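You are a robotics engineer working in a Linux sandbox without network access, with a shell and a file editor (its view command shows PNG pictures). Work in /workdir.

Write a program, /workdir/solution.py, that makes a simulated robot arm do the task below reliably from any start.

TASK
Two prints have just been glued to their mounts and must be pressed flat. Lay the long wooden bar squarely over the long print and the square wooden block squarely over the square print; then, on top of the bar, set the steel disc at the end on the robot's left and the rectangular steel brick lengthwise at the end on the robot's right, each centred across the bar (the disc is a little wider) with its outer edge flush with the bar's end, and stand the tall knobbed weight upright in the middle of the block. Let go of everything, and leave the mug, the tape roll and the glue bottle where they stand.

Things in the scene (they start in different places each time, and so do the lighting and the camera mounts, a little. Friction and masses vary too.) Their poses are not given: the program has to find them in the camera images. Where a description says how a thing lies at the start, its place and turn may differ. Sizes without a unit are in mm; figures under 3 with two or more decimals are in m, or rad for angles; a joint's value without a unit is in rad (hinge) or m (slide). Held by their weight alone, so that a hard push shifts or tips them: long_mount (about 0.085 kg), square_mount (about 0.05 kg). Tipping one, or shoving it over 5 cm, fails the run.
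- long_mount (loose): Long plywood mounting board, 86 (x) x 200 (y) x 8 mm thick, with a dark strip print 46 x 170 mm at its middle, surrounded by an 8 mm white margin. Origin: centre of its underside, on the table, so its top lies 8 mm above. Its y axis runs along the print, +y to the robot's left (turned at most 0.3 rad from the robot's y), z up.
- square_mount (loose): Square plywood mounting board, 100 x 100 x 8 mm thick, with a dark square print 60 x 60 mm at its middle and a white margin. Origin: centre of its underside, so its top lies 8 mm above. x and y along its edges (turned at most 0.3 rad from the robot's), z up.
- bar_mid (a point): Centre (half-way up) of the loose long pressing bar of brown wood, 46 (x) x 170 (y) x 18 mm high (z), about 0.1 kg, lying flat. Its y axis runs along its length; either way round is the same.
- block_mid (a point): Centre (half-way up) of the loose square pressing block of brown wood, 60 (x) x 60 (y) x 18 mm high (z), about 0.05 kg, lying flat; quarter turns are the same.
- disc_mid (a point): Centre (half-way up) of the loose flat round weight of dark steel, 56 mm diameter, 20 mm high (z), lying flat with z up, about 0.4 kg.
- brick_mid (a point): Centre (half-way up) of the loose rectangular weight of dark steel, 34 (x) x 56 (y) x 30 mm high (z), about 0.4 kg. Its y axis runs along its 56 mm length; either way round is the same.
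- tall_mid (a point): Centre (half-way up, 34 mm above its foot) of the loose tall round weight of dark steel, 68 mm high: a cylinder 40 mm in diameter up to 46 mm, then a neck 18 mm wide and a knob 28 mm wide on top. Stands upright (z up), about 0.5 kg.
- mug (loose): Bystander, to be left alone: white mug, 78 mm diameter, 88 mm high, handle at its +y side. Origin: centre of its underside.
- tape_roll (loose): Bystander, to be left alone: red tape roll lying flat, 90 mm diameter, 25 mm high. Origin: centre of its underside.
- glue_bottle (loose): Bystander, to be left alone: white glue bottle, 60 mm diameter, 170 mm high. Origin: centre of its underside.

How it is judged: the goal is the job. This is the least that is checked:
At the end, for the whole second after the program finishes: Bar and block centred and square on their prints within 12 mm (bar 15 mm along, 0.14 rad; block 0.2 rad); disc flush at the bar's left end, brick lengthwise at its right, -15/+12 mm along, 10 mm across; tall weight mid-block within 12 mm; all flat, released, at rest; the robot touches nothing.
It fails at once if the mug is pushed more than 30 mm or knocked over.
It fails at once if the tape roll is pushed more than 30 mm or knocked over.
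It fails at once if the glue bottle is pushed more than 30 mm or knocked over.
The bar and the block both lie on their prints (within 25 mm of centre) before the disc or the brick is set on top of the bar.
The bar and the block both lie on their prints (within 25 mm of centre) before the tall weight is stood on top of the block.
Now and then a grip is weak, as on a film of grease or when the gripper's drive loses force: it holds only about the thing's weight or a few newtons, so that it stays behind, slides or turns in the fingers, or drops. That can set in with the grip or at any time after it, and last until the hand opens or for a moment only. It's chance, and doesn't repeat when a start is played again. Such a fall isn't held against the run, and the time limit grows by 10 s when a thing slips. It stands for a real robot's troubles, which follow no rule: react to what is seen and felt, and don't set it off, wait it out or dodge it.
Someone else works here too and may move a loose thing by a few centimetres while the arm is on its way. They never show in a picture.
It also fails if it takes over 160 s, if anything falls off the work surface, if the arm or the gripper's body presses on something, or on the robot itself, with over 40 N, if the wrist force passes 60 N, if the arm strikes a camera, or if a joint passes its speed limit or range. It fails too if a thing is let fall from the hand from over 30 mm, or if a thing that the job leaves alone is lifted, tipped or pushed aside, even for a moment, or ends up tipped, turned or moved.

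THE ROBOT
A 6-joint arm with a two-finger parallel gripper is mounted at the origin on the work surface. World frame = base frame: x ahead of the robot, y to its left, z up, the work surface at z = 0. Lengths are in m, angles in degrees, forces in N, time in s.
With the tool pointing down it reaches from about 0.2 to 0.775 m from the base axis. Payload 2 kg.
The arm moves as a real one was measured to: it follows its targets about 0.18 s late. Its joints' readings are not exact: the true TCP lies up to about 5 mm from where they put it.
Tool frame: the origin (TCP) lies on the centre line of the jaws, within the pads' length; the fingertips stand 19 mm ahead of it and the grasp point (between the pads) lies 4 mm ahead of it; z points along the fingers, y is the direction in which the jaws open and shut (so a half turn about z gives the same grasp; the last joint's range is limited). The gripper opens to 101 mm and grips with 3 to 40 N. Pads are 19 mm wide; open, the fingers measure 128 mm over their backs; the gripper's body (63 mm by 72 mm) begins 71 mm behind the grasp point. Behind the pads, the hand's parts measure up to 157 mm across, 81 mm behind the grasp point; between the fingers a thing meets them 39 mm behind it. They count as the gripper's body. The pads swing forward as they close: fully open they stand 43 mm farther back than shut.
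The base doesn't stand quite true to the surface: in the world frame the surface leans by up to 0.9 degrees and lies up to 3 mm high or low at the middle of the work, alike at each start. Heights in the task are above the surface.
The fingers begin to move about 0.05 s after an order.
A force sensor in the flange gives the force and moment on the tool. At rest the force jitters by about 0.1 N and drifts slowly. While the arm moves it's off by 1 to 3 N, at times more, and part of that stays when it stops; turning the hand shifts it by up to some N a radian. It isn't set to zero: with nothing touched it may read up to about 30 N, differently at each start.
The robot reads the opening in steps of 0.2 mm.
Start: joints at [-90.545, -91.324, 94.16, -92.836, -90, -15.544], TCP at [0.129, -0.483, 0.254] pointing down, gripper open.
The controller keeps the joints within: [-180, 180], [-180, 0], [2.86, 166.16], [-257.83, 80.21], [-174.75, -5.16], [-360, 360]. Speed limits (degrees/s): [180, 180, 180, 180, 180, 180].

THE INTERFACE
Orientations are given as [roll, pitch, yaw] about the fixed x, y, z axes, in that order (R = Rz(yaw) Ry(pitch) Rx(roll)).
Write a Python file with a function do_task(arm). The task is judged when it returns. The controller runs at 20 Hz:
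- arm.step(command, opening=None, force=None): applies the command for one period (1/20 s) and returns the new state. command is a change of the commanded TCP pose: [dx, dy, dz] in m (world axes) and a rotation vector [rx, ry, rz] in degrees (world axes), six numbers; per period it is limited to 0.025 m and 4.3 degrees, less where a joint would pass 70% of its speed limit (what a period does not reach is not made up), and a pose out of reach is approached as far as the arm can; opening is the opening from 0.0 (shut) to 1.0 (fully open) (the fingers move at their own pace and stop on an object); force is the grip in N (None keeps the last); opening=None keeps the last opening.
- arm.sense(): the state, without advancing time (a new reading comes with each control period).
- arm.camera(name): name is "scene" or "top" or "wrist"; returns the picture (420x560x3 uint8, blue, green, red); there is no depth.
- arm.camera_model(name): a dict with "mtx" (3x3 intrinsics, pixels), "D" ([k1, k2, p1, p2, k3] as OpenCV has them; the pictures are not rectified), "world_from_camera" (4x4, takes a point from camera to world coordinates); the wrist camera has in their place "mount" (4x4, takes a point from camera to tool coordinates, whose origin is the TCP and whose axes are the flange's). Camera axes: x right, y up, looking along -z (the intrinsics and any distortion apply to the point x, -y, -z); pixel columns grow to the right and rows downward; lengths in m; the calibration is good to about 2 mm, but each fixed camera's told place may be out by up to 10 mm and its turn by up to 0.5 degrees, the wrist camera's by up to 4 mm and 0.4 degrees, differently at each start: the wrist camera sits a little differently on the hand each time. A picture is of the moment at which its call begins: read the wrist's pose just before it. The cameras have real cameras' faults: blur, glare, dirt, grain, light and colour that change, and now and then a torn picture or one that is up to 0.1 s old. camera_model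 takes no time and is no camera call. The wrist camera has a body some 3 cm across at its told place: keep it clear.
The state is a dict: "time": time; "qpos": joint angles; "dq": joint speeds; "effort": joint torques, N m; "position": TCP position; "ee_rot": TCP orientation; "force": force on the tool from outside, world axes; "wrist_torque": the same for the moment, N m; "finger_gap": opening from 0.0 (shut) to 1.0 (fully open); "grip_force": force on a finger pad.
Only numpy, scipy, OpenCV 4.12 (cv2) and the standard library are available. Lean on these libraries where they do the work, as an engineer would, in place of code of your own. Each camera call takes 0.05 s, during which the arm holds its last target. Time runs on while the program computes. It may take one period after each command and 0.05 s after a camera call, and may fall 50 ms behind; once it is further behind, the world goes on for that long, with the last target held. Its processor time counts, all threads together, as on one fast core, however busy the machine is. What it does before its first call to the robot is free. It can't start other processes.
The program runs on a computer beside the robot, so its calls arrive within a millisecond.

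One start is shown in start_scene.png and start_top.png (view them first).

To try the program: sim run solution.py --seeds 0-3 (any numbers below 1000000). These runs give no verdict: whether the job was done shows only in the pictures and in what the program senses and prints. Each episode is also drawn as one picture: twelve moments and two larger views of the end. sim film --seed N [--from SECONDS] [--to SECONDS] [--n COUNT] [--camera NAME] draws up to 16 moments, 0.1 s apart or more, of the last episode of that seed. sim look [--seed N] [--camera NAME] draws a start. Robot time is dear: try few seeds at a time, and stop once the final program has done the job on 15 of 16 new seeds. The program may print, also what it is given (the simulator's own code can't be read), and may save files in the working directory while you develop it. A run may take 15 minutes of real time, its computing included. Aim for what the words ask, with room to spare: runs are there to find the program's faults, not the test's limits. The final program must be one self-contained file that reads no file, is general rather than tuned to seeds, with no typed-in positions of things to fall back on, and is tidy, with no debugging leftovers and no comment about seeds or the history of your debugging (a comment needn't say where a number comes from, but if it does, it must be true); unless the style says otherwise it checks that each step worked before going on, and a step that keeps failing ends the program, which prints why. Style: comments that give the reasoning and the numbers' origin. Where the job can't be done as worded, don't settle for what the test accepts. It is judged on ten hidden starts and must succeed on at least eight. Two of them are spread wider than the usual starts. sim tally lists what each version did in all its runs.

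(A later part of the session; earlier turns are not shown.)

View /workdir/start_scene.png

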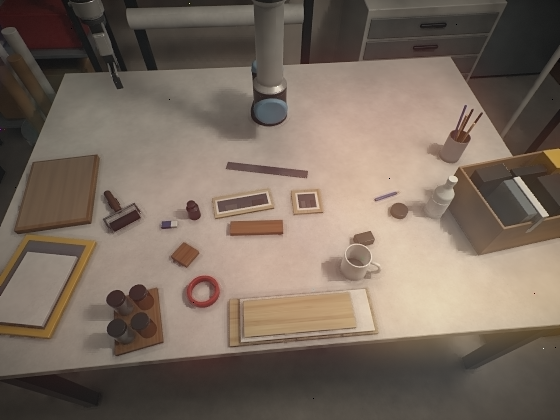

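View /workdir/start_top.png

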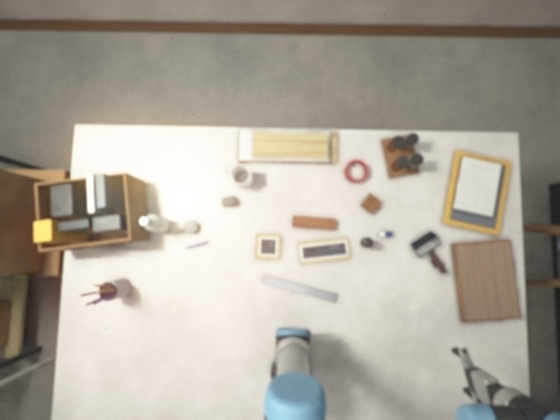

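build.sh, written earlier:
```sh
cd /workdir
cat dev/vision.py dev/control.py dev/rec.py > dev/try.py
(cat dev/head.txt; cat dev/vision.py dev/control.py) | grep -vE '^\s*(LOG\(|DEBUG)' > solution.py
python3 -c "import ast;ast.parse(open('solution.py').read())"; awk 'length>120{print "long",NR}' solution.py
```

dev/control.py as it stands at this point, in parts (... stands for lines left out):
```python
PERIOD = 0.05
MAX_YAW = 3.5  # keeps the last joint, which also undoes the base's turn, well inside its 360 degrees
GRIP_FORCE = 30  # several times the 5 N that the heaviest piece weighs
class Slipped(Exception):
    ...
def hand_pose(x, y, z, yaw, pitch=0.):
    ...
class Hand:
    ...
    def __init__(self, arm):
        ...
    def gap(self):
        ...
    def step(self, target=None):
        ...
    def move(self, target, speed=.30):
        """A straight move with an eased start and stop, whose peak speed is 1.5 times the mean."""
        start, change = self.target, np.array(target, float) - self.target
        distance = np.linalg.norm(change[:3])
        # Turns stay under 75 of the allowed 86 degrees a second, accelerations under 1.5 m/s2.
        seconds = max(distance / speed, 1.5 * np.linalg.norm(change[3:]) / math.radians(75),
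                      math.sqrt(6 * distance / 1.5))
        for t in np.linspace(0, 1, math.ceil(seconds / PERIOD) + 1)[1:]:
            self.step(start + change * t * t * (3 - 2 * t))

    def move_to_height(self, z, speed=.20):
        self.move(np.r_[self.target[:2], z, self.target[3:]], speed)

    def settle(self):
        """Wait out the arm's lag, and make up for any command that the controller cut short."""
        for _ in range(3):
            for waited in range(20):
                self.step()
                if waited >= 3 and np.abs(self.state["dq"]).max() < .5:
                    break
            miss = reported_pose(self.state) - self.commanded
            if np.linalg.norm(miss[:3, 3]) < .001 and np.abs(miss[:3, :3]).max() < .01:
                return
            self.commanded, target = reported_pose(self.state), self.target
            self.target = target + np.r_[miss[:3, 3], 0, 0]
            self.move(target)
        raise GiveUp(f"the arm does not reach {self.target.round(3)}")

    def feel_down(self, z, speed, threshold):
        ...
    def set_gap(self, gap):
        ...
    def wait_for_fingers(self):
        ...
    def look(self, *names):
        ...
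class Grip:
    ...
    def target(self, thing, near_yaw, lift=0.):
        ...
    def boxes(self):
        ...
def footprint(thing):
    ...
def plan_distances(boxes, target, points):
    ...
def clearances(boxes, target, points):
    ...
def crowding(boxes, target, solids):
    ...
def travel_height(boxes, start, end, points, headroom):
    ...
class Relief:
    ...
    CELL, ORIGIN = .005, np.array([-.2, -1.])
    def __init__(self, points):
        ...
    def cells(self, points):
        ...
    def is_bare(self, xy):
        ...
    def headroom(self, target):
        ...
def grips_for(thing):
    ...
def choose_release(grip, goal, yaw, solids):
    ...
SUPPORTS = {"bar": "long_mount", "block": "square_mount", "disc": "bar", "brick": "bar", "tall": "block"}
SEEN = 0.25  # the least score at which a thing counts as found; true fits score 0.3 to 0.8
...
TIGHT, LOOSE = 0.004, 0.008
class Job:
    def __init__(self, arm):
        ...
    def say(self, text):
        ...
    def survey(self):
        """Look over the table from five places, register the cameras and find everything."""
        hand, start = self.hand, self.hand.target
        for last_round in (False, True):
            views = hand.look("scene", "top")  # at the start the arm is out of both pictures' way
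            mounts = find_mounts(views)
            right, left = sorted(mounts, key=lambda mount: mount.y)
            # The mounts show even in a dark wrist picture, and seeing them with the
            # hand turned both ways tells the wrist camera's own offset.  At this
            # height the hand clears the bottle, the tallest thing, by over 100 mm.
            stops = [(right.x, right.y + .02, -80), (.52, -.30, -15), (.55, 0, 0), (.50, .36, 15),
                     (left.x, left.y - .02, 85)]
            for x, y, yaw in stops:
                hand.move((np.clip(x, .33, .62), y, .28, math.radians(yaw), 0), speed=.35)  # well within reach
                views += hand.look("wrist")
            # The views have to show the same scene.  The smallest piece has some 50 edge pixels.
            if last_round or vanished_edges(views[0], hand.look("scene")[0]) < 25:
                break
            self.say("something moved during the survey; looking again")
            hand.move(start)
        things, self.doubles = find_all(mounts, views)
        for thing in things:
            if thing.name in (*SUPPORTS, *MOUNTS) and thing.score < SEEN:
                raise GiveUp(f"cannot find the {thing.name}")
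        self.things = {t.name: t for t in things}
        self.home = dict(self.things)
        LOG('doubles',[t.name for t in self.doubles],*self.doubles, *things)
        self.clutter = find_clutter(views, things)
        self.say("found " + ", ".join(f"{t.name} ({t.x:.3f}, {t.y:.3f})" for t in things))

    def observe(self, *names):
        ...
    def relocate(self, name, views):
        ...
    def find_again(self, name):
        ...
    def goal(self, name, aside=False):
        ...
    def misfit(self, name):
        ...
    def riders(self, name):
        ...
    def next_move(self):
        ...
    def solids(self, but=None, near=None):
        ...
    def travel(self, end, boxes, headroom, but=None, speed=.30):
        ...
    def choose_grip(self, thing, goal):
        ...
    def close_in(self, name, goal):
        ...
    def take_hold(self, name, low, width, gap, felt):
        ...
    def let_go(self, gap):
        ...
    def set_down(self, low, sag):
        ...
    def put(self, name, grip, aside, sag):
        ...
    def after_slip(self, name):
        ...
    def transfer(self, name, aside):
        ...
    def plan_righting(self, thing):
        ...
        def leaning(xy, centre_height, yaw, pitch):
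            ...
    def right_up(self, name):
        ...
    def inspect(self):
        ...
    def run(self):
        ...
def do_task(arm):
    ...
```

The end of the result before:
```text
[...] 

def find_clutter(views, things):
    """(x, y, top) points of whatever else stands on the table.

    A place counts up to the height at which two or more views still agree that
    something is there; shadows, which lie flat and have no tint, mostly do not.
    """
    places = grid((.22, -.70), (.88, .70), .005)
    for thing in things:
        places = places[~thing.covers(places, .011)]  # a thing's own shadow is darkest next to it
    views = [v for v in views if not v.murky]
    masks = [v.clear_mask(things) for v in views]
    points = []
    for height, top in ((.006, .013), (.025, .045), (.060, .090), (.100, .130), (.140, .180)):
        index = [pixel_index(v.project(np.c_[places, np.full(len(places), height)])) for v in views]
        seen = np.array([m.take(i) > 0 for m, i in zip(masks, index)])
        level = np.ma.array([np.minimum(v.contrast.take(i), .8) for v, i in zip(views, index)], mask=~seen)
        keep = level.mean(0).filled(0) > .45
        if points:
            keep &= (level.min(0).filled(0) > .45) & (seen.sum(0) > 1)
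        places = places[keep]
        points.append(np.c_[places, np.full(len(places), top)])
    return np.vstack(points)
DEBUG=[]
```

```bash
cd /workdir && sed -n 300,400p dev/control.py
```

```bash
cd /workdir && sed -n 340,485p dev/vision.py; cat dev/topple.py dev/topple2.py dev/rp.py dev/ed.py
```

```text
        return unseen

    def relocate(self, name, views):
        """Update a thing's pose from the views; returns whether it was seen."""
        old, others = self.things[name], list(self.things.values())
        if name in MOUNTS:  # a hidden print's edges would only latch on to others
            old = replace(old, form="covered" if self.riders(name) else "")
        best, = fit([old], views, [[v.mask_for(old, others) for v in views]], reaches=(.004, .003, .002))
        # Someone may have moved it by a few centimetres, but another place has to match clearly better.
        moved = max(search(old, around(old, .070), views, others, count=2, turn=.6), key=lambda t: t.score)
        LOG(name, old, best, moved)
        if moved.score > best.score + .06:
            best = moved
        distance = np.linalg.norm(best.xy - old.xy)
        # A weight on a stack that is far from its place has probably fallen off, to an unknown height.
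        if best.score < SEEN or (old.z > 0 and name not in WOODS and distance > .020):
            return False
        if distance > .010:
            self.say(f"the {name} is {1e3 * distance:.0f} mm from where it was")
        self.things[name] = best
        return True

    def find_again(self, name):
        """Search for a piece that fell or is not where expected: on the table, on the stacks, or toppled."""
        hand, lost = self.hand, replace(self.things.pop(name), form="")
        hand.move_to_height(.22)
        hand.move(np.r_[hand.target[:4], 0])
        hand.set_gap(FULL_GAP)
        hand.wait_for_fingers()
        views, others = hand.look("scene", "wrist"), list(self.things.values())
        clear = [v for v in views if not v.murky]
        for places in (around(lost, .130, .006), work_area(views[:1], .006)):
            levels = [(0., places)] + [(base.top, places[base.covers(places, .020)]) for base in others
                                       if base.name in SUPPORTS.values()]
            options = [t for z, spots in levels for form in FALLEN_FORMS.get(name, [""])
                       for t in search(replace(lost, z=z, form=form), spots, views, others, count=2)]
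            # What stands where the survey saw clutter most likely is that clutter.
            merits = [(t.score + own_support(t, views, others) + solidity(t, clear, others)) / 2
                      - .25 * min(t.covers(self.clutter[:, :2]).sum() / 10, 1) for t in options]
            best = options[np.argmax(merits)]
            LOG(name, *[(round(m,2),t.form,round(t.x,3),round(t.y,3),t.z,round(t.score,2)) for m,t in sorted(zip(merits,options),key=lambda a:-a[0])[:5]])
            if max(merits) > .33:  # true finds on a stack came to 0.35 and more, on the table to 0.5
                self.things[name] = best
                self.fallen.add(name)
                self.say(f"found the {name} again at ({best.x:.3f}, {best.y:.3f}) {best.form}")
                for other in others:  # it may have knocked its neighbours
                    if np.linalg.norm(other.xy - best.xy) < other.shape.radius + .060:
                        self.relocate(other.name, views)
                return
        raise GiveUp(f"cannot find the {name} again")

    # ---- the goal

    def goal(self, name, aside=False):
        """Where a piece belongs on its support; or, to get it out of the way, where it was found."""
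        if aside:
            return self.home[name]
        base = self.things[SUPPORTS[name]]
        xy = base.xy
        if base.name == "bar":
            leftwards = base.pose[:2, 1] * np.sign(base.pose[1, 1])
            inset = (base.shape.size[1] - SHAPES[name].size[1]) / 2  # outer edge flush with the end
            xy = xy + leftwards * (inset if name == "disc" else -inset)
        return Thing(name, *xy, base.yaw, base.top)

    def misfit(self, name):
        """How far the piece is from its goal: its centre's offset, or its corners' turn if that is more."""
        thing, goal = self.things[name], self.goal(name)
        if abs(thing.z - goal.z) > .001 or thing.toppled:
            return math.inf
        turn = wrap(thing.yaw - goal.yaw, thing.shape.period) if thing.shape.period else 0
        return max(np.linalg.norm(thing.xy - goal.xy), abs(turn) * max(thing.shape.radius, .060))

    def riders(self, name):
        """The names of what rests on a thing."""
        base = self.things[name]
        return [t.name for t in self.things.values()
                if t.name != self.carried and t.z > base.z and base.covers(t.xy)[0]]

    def next_move(self):
        """The next (piece, whether it is only to be put aside), or None when all is in place."""
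        for name in SUPPORTS:
            # A piece is placed a second time for TIGHT's sake, if that leaves time for the rest.
            strict = name not in self.accepted and self.placings[name] < 2 and self.hand.state["time"] < 110
            if self.misfit(name) < (TIGHT if strict else LOOSE):
                self.accepted.add(name)
                continue
            riders = self.riders(name)
            return (riders[0], True) if riders else (name, False)
        return None

    # ---- moving pieces

    def solids(self, but=None, near=None):
        """The footprints of the known things, or of those that a hand at `near` could touch."""
        return [footprint(t) for t in (*self.things.values(), *self.doubles) if t.name != but
                and (near is None or np.linalg.norm(t.xy - near.xy) < t.shape.radius + .14)]

    def travel(self, end, boxes, headroom, but=None, speed=.30):
        """Up, across and down to `end`, no higher than the things on the way ask."""
        hand = self.hand
```

```text
        if sigma not in self.blurred:
            self.blurred[sigma] = cv2.GaussianBlur(self.map, (0, 0), sigma).reshape(-1, 4) * (2.5 * sigma)
        return self.blurred[sigma]


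class View:
    """The edges in a burst of pictures taken at rest, and what the hand hides in them."""

    def __init__(self, camera, frames, state):
        self.camera, self.tool = camera, tool_pose(state)
        self.gap = state["finger_gap"] * FULL_GAP
        self.aim()
        # Dropping each pixel's extremes removes a torn frame; the mean lowers the grain.
        stack = np.array(frames)
        image = (stack.sum(0, dtype=np.float32) - stack.max(0) - stack.min(0)) / (len(frames) - 2)
        image = cv2.remap(image, *camera.maps, cv2.INTER_CUBIC, borderMode=cv2.BORDER_REPLICATE)
        image -= glare(image)[..., None]
        level = np.percentile(image[::8, ::8], 75)
        # In an underexposed picture dark things merge with their shadows.
        self.murky = level < 45  # of 255; a well exposed table is at 100 or more
        self.image = cv2.GaussianBlur(image, (0, 0), 1.0 if self.murky else 0.5)
        self.floor = 0.25 * level + 2  # added to brightness before dividing, to keep grain down

    def aim(self):
        """Work out the projection anew from the camera's present correction."""
        camera = self.camera
        told = self.tool @ camera.told if camera.on_hand else camera.told
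        self.extrinsic = rigid(Rotation.from_rotvec(camera.fix[3:]), camera.fix[:3]) @ np.linalg.inv(told)
        self.P = camera.K @ self.extrinsic[:3]
        self.eye = np.linalg.inv(self.extrinsic)[:3, 3]

    def project(self, points):
        h = points @ self.P[:, :3].T + self.P[:, 3]
        return h[..., :2] / np.maximum(h[..., 2:], 1e-3)

    def pixel_size(self, thing):
        return max(apply(self.extrinsic, np.array([thing.x, thing.y, thing.top]))[2], .05) / self.camera.K[0, 0]

    @cached_property
    def shade_edges(self):
        """Slopes relative to the local brightness, so that exposure and banding drop out."""
        light = cv2.blur(cv2.dilate(grey(self.image), np.ones((9, 9))), (15, 15)) + self.floor
        return Edges(self.image, 1 / light[..., None])

    @cached_property
    def logs(self):
        return np.log(np.maximum(self.image, 0) + self.floor / 2)

    @cached_property
    def wood_edges(self):
        """Mostly slopes of redness, which brown wood has and its shadow has not."""
        return Edges(cv2.transform(self.logs, np.array([[.9, 0, -.9], [0, 1.5, -1.5], [.1, .1, .1]])), 1)

    @cached_property
    def mount_edges(self):
        """Slopes of yellowness and of blue, in which table, plywood, margin and print alternate."""
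        return Edges(cv2.transform(self.logs, np.array([[1.5, 0, -1.5], [1.5, -1.5, 0], [1., 0, 0]])), 1)

    def edges_for(self, thing):
        if thing.name in MOUNTS:
            return self.mount_edges
        return self.wood_edges if thing.name in WOODS and not self.murky else self.shade_edges

    @cached_property
    def albedo(self):
        """Each pixel's colour as a share of the bare table's around it."""
        small = cv2.resize(self.image, None, fx=1 / 8, fy=1 / 8, interpolation=cv2.INTER_AREA)
        table = cv2.blur(cv2.morphologyEx(small, cv2.MORPH_CLOSE, np.ones((13, 13))), (5, 5))
        return cv2.split((self.image + 2) / (cv2.resize(table, (560, 420)) + 2))

    @cached_property
    def contrast(self):
        """Darkness plus twice the tint: about 0.3 for a shadow, which has no tint, and more for things."""
        low, high = np.minimum.reduce(self.albedo), np.maximum.reduce(self.albedo)
        return 1 - high + 2 * (high - low)

    def clear_mask(self, things=()):
        """1 where neither the hand nor one of `things` is in the way, nor the border."""
        mask = np.zeros((420, 560), np.uint8)
        mask[3:-3, 3:-3] = 1
        boxes = hand_boxes(self.gap)[:-3 if self.camera.on_hand else None]  # the rest is behind the lens
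        parts = [apply(self.tool, box_corners(low - .002, high + .002)) for low, high in boxes]
        for part in parts + [part for thing in things for part in thing.parts()]:
            if apply(self.extrinsic, part)[:, 2].min() > .01:
                hull = cv2.convexHull(np.rint(self.project(part)).astype(np.int32))
                cv2.fillConvexPoly(mask, hull, 0)
                cv2.polylines(mask, [hull], True, 0, 2)
        return mask

    def mask_for(self, thing, others):
        """As clear_mask, with those of `others` that stand on or before `thing`."""
        reach = lambda t: np.linalg.norm(t.xy - self.eye[:2])
        return self.clear_mask([t for t in others if t.name != thing.name and t.top > thing.z + .009
                                and (t.z > thing.z + .004 or reach(t) < reach(thing))])

    def outline(self, thing):
        """The thing's edge points: in space, in the picture, their outward normals and tones."""
        pose = thing.pose
        points, along, out, tone = thing.shape.outline((self.eye - pose[:3, 3]) @ pose[:3, :3])
        points, along, out = apply(pose, np.array([points, points + 1e-3 * along, points + 1e-3 * out]))
        pixels, along, out = self.project(np.array([points, along, out]))
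        normals = (along - pixels)[:, ::-1] * (1, -1)
        normals /= np.hypot(*normals.T)[:, None] + 1e-9
        normals *= np.sign((normals * (out - pixels)).sum(1))[:, None]
        return points, pixels, normals, tone

    def trust(self, thing):
        """This view's weight; the scene camera is the one that shows everything well in any light."""
        if self.camera.name == "top":  # coarse and out of focus
            return .3
        if self.murky and thing.name not in MOUNTS:
            return .2
        return 1. if self.camera.on_hand else 1.5


def pixel_index(pixels):
    """Flat index of each pixel; those off the picture land on its border, which masks leave out."""
    return (np.clip(pixels[..., 1] + .5, 0, 419).astype(np.int32) * 560
            + np.clip(pixels[..., 0] + .5, 0, 559).astype(np.int32))


def support(thing, views, masks, shifts=np.zeros((1, 2)), slack=.001, most=200):
    """How well the edges bear out `thing` at each (dx, dy) shift, and how much of it is in sight.

    About 1 for a clear match and 0 for bare table or clutter; `slack` is the
    misplacement that is forgiven, `most` caps the edge points used.  Sight is
    counted in whole views.
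    """
    total, sight = np.zeros(len(shifts)), np.zeros(len(shifts))
    for view, mask in zip(views, masks):
        points, _, normals, tone = (a[::1 + len(a) // most] for a in view.outline(thing))
        P = view.P.astype(np.float32)
        h = ((points.astype(np.float32) @ P[:, :3].T + P[:, 3]).T[:, None]
             + (shifts.astype(np.float32) @ P[:, :2].T).T[..., None])
        index = pixel_index(np.moveaxis(h[:2] / np.maximum(h[2], 1e-3), 0, -1))
        seen = mask.take(index)
        nx, ny = normals.T
        share = 0.4 * np.abs(tone)
        pattern = np.c_[(1 - share) * (nx * nx - ny * ny), (1 - share) * 2 * nx * ny, .4 * tone * nx, .4 * tone * ny]
        field = view.edges_for(thing).field(slack / view.pixel_size(thing))
        match = np.einsum("smc,mc->sm", field.take(index, axis=0), pattern.astype(np.float32))
        # On a dark thing the edges between its own faces hardly show.
        weights = np.where(tone == 0, .4, 1)
        weights *= view.trust(thing) / weights.sum()
        total += (np.minimum(match, 1) * seen) @ weights
        sight += seen @ weights

SHAPES.update({"tall fake":Box(.040,.0401,.066),"brick fake":Box(.056,.034,.030)})
def _run(self):
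    self.survey(); hand=self.hand
    for name in ("tall","brick"):
        self.close_in(name,self.home[name]); t=self.things[name]
        for k in range(4 if name=="tall" else 1):
            fake=replace(t,form="fake",yaw=t.yaw+math.pi/2+k*math.pi/4)
            try: take,leave=self.plan_righting(fake); break
            except GiveUp as g: print(g)
        else: continue
        w=fake.shape.size[0]; lift=np.array([0,0,.07,0,0]); hand.set_gap(w+.018); hand.move_to_height(.2); hand.move(np.r_[take[:2],.2,take[3:]])
        print('lay',take,leave,self.take_hold(name,take,w,w+.018,.035))
        hand.move(take+lift); hand.move(leave+lift,speed=.15); self.set_down(leave,.015); self.let_go(w+.018)
        self.things[name]=replace(t,x=hand.target[0],y=hand.target[1]); self.find_again(name)
        for _ in range(2):
            if self.things[name].toppled: self.right_up(name)
Job.run=_run

SHAPES.update({"tall fake":Box(.040,.0401,.066),"brick fake":Box(.056,.034,.030)})
def _run(self):
    self._survey(); hand=self.hand
    for name in ("brick",):
        self.close_in(name,self.home[name]); t=self.things[name]
        for k in range(4 if name=="tall" else 1):
            fake=replace(t,form="fake",yaw=t.yaw+math.pi/2+k*math.pi/4)
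            try: take,leave=self.plan_righting(fake); break
            except GiveUp as g: print(g)
        else: continue
        w=fake.shape.size[0]; lift=np.array([0,0,.07,0,0]); hand.set_gap(w+.018); hand.move_to_height(.2); hand.move(np.r_[take[:2],.2,take[3:]])
        print('lay',take,leave,self.take_hold(name,take,w,w+.018,.035))
        hand.move(take+lift); hand.move(leave+lift,speed=.15); self.set_down(leave,.015); self.let_go(w+.018)
        self.things[name]=replace(t,x=hand.target[0],y=hand.target[1]); self.find_again(name)
Job._survey=Job.survey
Job.survey=_run
import sys,glob; sys.path.insert(0,'dev')
from tv import *
def loadrun(i,fix=True):
    d=pickle.load(open(f'data/run_{i}.pk','rb')); cams={n:V.Camera(n,m) for n,m in d['models'].items()}
    ims=np.concatenate([np.load(f'data/run_{i}_{k}.npy') for k in range((len(d['shots'])+39)//40)])
    if fix and d['snap']:
        for n in cams: cams[n].fix=d['snap'][0][3][n]
    S=d['shots']; views=[]; k=0
    while k<len(S):
        n=3 if S[k][0]=='wrist' else 4
        v=V.View(cams[S[k][0]],ims[k:k+n],S[k+n-1][1]); v.end=k+n; v.st=S[k+n-1][1]; views.append(v); k+=n
    snaps=[(names,[V.Thing(*t) for t in th],[v for v in views if v.end in(end,end-3)]) for end,names,th,_ in d['snap']]
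    return d,cams,views,snaps
def crop(v,th,t,half=.13,size=500):
    h=half/v.pixel_size(t); k=max(1,round(size/2/h)); im=cv2.copyMakeBorder(draw(v,th,k),900,900,900,900,0); u,w=(v.project(np.array([t.x,t.y,t.top]))*k+900).astype(int); h=int(h*k)
    return cv2.resize(im[w-h:w+h,u-h:u+h],(size,size))
class Ed:
    def __init__(s,f): s.f=f; s.s=open(f).read()
    def rep(s,a,b):
        assert s.s.count(a)==1,(s.s.count(a),a)
        s.s=s.s.replace(a,b)
    def cut(s,a,b,new):
        i=s.s.index(a); j=s.s.index(b,i) if b else len(s.s); s.s=s.s[:i]+new+s.s[j:]
    def save(s): open(s.f,'w').write(s.s)
```

```bash
cd /workdir && cat > /tmp/e.py <<'EOF'
import sys; sys.path.insert(0,'dev')
from ed import Ed
e=Ed('dev/control.py')
e.rep('''    def find_again(self, name):
        """Search for a piece that fell or is not where expected: on the table, on the stacks, or toppled."""
''','''    def find_again(self, name, doubt=.05):
        """Search for a piece that fell or is not where expected: on the table, on the stacks, or toppled.

        A toppled form has to match better than the upright one by `doubt`.
        """
''')
e.rep('''        clear = [v for v in views if not v.murky]
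        for places in (around(lost''','''        if name in FALLEN_FORMS:
            # From the side, a weight lying towards the camera looks much like an upright one.
            # The top camera tells them apart once the arm has gone to the other half of the table.
            hand.move((.30, -math.copysign(.40, lost.y), .25, np.clip(hand.target[3], -2, 2), 0), speed=.35)
            views += hand.look("top")
        clear = [v for v in views if not v.murky]
        for places in (around(lost''')
e.rep('''/ 2
                      - .25 * min(''','''/ 2
                      - doubt * t.toppled - .25 * min(''')
e.rep(''' 10, 1) for t in options]''',''' 10, 1)
                      for t in options]''')
e.rep('''            else:
                self.find_again(name)
            return False
        hand.held_gap, self.carried''','''            else:  # a wrong width speaks against its lying as it was thought to
                self.find_again(name, doubt=.20 if thing.toppled else .05)
            return False
        hand.held_gap, self.carried''')
e.save()
EOF
python3 /tmp/e.py && bash dev/build.sh && cat > dev/topple3.py <<'EOF'

SHAPES.update({"tall fake":Box(.040,.0401,.066)})
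def _run(self):
    self.survey(); hand=self.hand
    for name in ("tall","brick"):
        self.close_in(name,self.home[name]); self.find_again(name)
    for name in ("tall",):
        self.close_in(name,self.home[name]); t=self.things[name]
        for k in range(4):
            fake=replace(t,form="fake",yaw=t.yaw+math.pi/2+k*math.pi/4)
            try: take,leave=self.plan_righting(fake); break
            except GiveUp as g: print(g)
        else: continue
        w=fake.shape.size[0]; lift=np.array([0,0,.07,0,0]); hand.set_gap(w+.018); hand.move_to_height(.2); hand.move(np.r_[take[:2],.2,take[3:]])
        print('lay',take,leave,self.take_hold(name,take,w,w+.018,.035))
        hand.move(take+lift); hand.move(leave+lift,speed=.15); self.set_down(leave,.015); self.let_go(w+.018)
        self.things[name]=replace(t,x=hand.target[0],y=hand.target[1]); self.find_again(name)
        for _ in range(2):
            if self.things[name].toppled: self.right_up(name)
Job.run=_run
EOF
cat dev/try.py dev/topple3.py > dev/try2.py && time sim run dev/try2.py --seeds 312 2>&1 | cut -c1-260 | tail -60
```

```text
seed 312: ran (61.23 s, 3.17 s of it while the program computed)
  peaks (forces smoothed over 0.04 s; joint_speed as a share of its limit): {'wrist_N': 6.98, 'joint_speed': 0.69}
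  printed:
             doubles ['mug', 'mug', 'bottle', 'bottle'] (290.3,671.7,0,0.000 s0.38) (290.2,671.4,0,0.000 s0.37) (308.0,657.2,0,0.000 s0.18) (318.4,646.2,0,0.000 s0.15) (491.1,90.0,0,-0.286 s0.61) (502.7,-182.3,0,0.067 s0.60) (646.1,-106.0,0,-0.011 s0.49) (757.
      11.6 s  found long_mount (0.491, 0.090), square_mount (0.503, -0.182), bar (0.646, -0.106), tape (0.758, -0.238), mug (0.711, 0.197), block (0.499, -0.472), disc (0.628, 0.260), brick (0.417, -0.361), tall (0.394, 0.382), bottle (0.531, 0.469)
             tall (393.5,382.3,0,0.000 s0.48) (393.7,382.3,0,0.000 s0.50) (393.7,382.3,0,0.000 s0.50)
             tall (393.7,382.3,0,0.000 s0.50) (393.4,382.2,0,0.000 s0.55) (393.4,382.2,0,0.000 s0.55)
             tall (np.float64(0.74), '', np.float64(0.394), np.float64(0.382), 0.0, np.float64(0.48)) (np.float64(0.7), '', np.float64(0.396), np.float64(0.381), 0.0, np.float64(0.45)) (np.float64(0.68), 'lying', np.float64(0.38), np.float64(0.39), 0.0, np.flo
      22.5 s  found the tall again at (0.394, 0.382) 
             brick (417.0,-361.5,0,-0.863 s0.58) (416.9,-361.4,0,-0.859 s0.58) (416.9,-361.3,0,-0.857 s0.58)
             brick (416.9,-361.4,0,-0.859 s0.58) (416.3,-361.7,0,-0.855 s0.60) (416.2,-361.8,0,-0.853 s0.60)
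             brick (np.float64(0.84), '', np.float64(0.417), np.float64(-0.361), 0.0, np.float64(0.57)) (np.float64(0.52), '', np.float64(0.432), np.float64(-0.362), 0.0, np.float64(0.32)) (np.float64(0.5), 'on its end', np.float64(0.426), np.float64(-0.354), 
      31.4 s  found the brick again at (0.417, -0.361) 
             tall (393.6,382.3,0,0.000 s0.48) (393.7,382.4,0,0.000 s0.49) (393.7,382.4,0,0.000 s0.49)
             tall (393.7,382.4,0,0.000 s0.49) (392.7,382.3,0,0.000 s0.54) (392.6,382.3,0,0.000 s0.54)
    lay [ 0.3875022   0.38231167  0.03865685 -3.14159265  0.78539816] [ 0.35715905  0.37831167  0.02570685 -3.92699082 -0.78539816] True
             contact -0.8
      59.9 s  stopping: the arm does not reach [ 0.3  -0.4   0.25 -2.    0.  ]
    saved run 13
seed 312 drawn, picture: /workdir/pics/film_38_312.png
1 run

real	3m43.783s
user	0m0.098s
sys	0m0.038s
```

```bash
cd /workdir && cat > /tmp/e.py <<'EOF'
import sys; sys.path.insert(0,'dev')
from ed import Ed
e=Ed('dev/control.py')
e.cut('''        distance = np.linalg.norm(change[:3])
''','''    def move_to_height''','''        distance = np.linalg.norm(change[:3])

        def path(steps):
            t = np.linspace(0, 1, steps + 1)[:, None]
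            return start + change * t * t * (3 - 2 * t)

        # The last joint also undoes the base's swing, and the controller cuts short a command that
        # asks over 126 degrees a second of either.  The hand may turn at 86 and go 0.5 m/s.
        x, y, _, yaw, _ = path(20).T
        swing = np.arctan2(y, x)
        seconds = max(distance / speed, 1.5 * np.linalg.norm(change[3:]) / math.radians(75),
                      20 * np.abs(np.diff([swing, yaw - swing])).max() / math.radians(105),
                      math.sqrt(6 * distance / 1.5))  # accelerates at 1.5 m/s2 at most
        for waypoint in path(math.ceil(seconds / PERIOD))[1:]:
            self.step(waypoint)

''')
e.rep('''            miss = reported_pose(self.state) - self.commanded
            if np.linalg.norm(miss[:3, 3]) < .001 and np.abs(miss[:3, :3]).max() < .01:
                return
            self.commanded, target = reported_pose(self.state), self.target
            self.target = target + np.r_[miss[:3, 3], 0, 0]
            self.move(target)
''','''            reached = reported_pose(self.state)
            shift = reached[:3, 3] - self.commanded[:3, 3]
            turn = Rotation.from_matrix(reached[:3, :3] @ self.commanded[:3, :3].T).as_rotvec()
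            if np.linalg.norm(shift) < .001 and np.linalg.norm(turn) < .01:
                return
            LOG('MISS', shift.round(4), turn.round(3), self.target.round(3))
            self.commanded, target = reached, self.target
            self.target = target + np.r_[shift, turn[2], 0]
            self.move(target)
''')
e.rep("math.radians(yaw), 0), speed=.35)","math.radians(yaw), 0))")
e.rep("np.clip(hand.target[3], -2, 2), 0), speed=.35)","np.clip(hand.target[3], -2, 2), 0))")
e.save()
EOF
python3 /tmp/e.py && bash dev/build.sh && python3 - <<'EOF'
import pickle,numpy as np
d=pickle.load(open('data/run_13.pk','rb')); print(d.keys())
for n,s in [x[:2] for x in d['shots']][-12::3]: print(n,round(s['time'],1),np.round(s['qpos']),np.round(s['position'],3),np.round(s['ee_rot']))
EOF
cat dev/rec.py | head -40
```

View /workdir/pics/film_38_312.png

```text
dict_keys(['models', 'shots', 'log', 'snap'])
scene 34.3 [  30.  -80.  106. -116.  -89.  -15.] [0.387 0.38  0.095] [-179.   -0.   45.]
wrist 34.5 [  30.  -80.  106. -116.  -89.  -15.] [0.387 0.38  0.095] [-179.   -0.   45.]
scene 55.2 [ 31. -89.  97. -98. -89. 257.] [0.35  0.375 0.219] [180.  -1. 135.]
wrist 55.4 [ 31. -89.  97. -98. -89. 257.] [0.35  0.375 0.219] [180.  -1. 135.]

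import pickle, os
def LOG(*a):
    f=lambda t:(f'({t.x*1e3:.1f},{t.y*1e3:.1f},{t.z*1e3:.0f},{t.yaw:.3f} s{t.score:.2f})' if isinstance(t,Thing) else str(t))
    print('        ',*map(f,a))
class Rec:
    def __init__(s,arm): s.a=arm; s.shots=[]; s.log=[]
    def sense(s): return s.a.sense()
    def camera_model(s,n): return s.a.camera_model(n)
    def step(s,*a,**k):
        st=s.a.step(*a,**k); s.log.append((st,k.get('opening'))); return st
    def camera(s,n):
        st=s.a.sense(); im=s.a.camera(n); s.shots.append((n,st,im)); return im
_do=do_task
_obs=Job.observe
SNAP=[]
def _o(self,*n):
    r=_obs(self,*n); SNAP.append((len(self.hand.arm.shots),n,[tuple(vars(t).values()) for t in self.things.values()],{k:c.fix for k,c in self.hand.cameras.items()})); return r
Job.observe=_o
def do_task(arm):
    r=Rec(arm)
    try: _do(r)
    finally:
        i=0
        while os.path.exists(f'/workdir/data/run_{i}.pk'): i+=1
        pickle.dump(dict(models={n:arm.camera_model(n) for n in('scene','top','wrist')},shots=[x[:2] for x in r.shots],log=r.log,snap=SNAP),open(f'/workdir/data/run_{i}.pk','wb')); print('saved run',i)
        for k in range(0,len(r.shots),40): np.save(f'/workdir/data/run_{i}_{k//40}.npy',np.array([x[2] for x in r.shots[k:k+40]]))
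```

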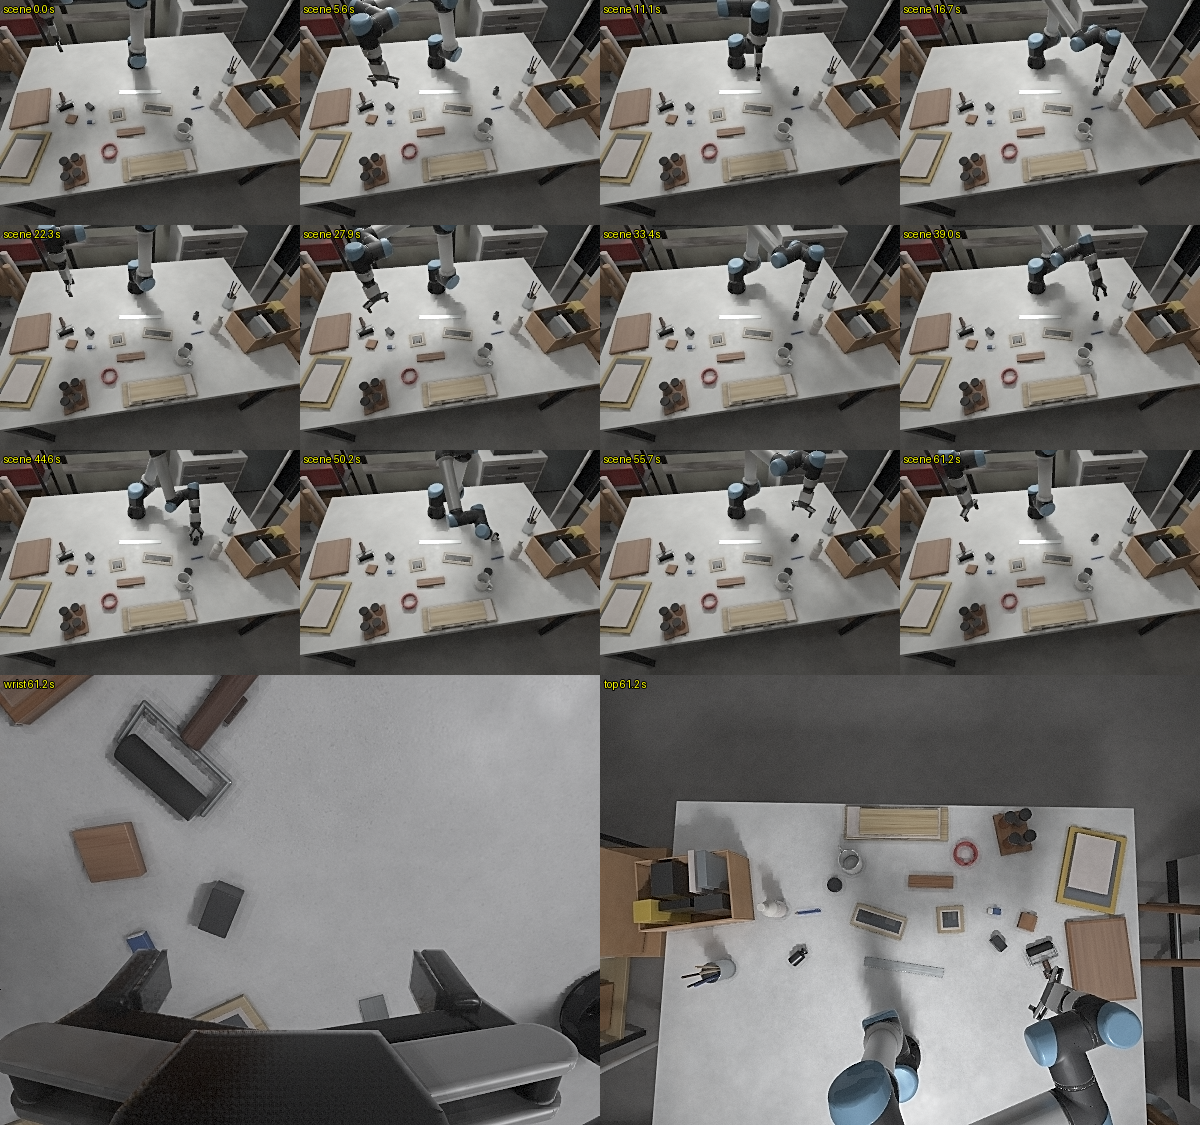

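```bash
cd /workdir && sed -i 's/for name in ("tall","brick"):/for name in ():/' dev/topple3.py && cat dev/try.py dev/topple3.py > dev/try2.py && time sim run dev/try2.py --seeds 312 2>&1 | sed 's/np.float64//g' | cut -c1-300 | tail -60
```

```text
seed 312: ran (70.31 s, 2.91 s of it while the program computed)
  peaks (forces smoothed over 0.04 s; joint_speed as a share of its limit): {'wrist_N': 6.99, 'joint_speed': 0.59}
  printed:
             doubles ['mug', 'mug', 'bottle', 'bottle', 'bottle'] (293.5,669.5,0,0.000 s0.37) (288.9,671.1,0,0.000 s0.37) (308.9,656.3,0,0.000 s0.17) (305.9,653.4,0,0.000 s0.15) (318.2,646.2,0,0.000 s0.14) (491.0,89.9,0,-0.286 s0.62) (502.7,-182.3,0,0.067 s0.60) (646.1,-106.1,0,-0.011 s0.49) (757.2,
      11.6 s  found long_mount (0.491, 0.090), square_mount (0.503, -0.182), bar (0.646, -0.106), tape (0.757, -0.238), mug (0.711, 0.197), block (0.499, -0.473), disc (0.628, 0.260), brick (0.417, -0.362), tall (0.393, 0.382), bottle (0.530, 0.469)
             tall (393.5,382.3,0,0.000 s0.48) (393.7,382.3,0,0.000 s0.50) (393.7,382.3,0,0.000 s0.50)
             tall (393.7,382.3,0,0.000 s0.50) (393.3,382.2,0,0.000 s0.55) (393.3,382.2,0,0.000 s0.55)
    lay [ 0.38783304  0.38227967  0.03865685 -3.14159265  0.78539816] [ 0.35748989  0.37827967  0.02570685 -3.92699082 -0.78539816] True
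             contact -1.2
             tall ((0.61), 'lying', (0.357), (0.384), 0.0, (0.44)) ((0.56), 'lying', (0.35), (0.391), 0.0, (0.4)) ((0.5), '', (0.367), (0.383), 0.0, (0.32)) ((0.48), '', (0.367), (0.382), 0.0, (0.32))
      42.9 s  found the tall again at (0.357, 0.384) lying
             tall (356.6,383.6,0,-2.352 s0.44) (356.7,383.6,0,-2.355 s0.46) (356.7,383.6,0,-2.355 s0.46)
             tall (356.7,383.6,0,-2.355 s0.46) (356.8,384.0,0,-2.370 s0.44) (356.6,384.2,0,-2.373 s0.45)
             contact 0.5
             tall ((0.75), '', (0.357), (0.383), 0.0, (0.49)) ((0.75), '', (0.357), (0.383), 0.0, (0.48)) ((0.67), 'lying', (0.343), (0.391), 0.0, (0.5)) ((0.5), 'lying', (0.352), (0.385), 0.0, (0.33))
      68.7 s  found the tall again at (0.357, 0.383) 
    saved run 14
seed 312 drawn, picture: /workdir/pics/film_39_312.png
1 run

real	3m39.890s
user	0m0.102s
sys	0m0.017s
```

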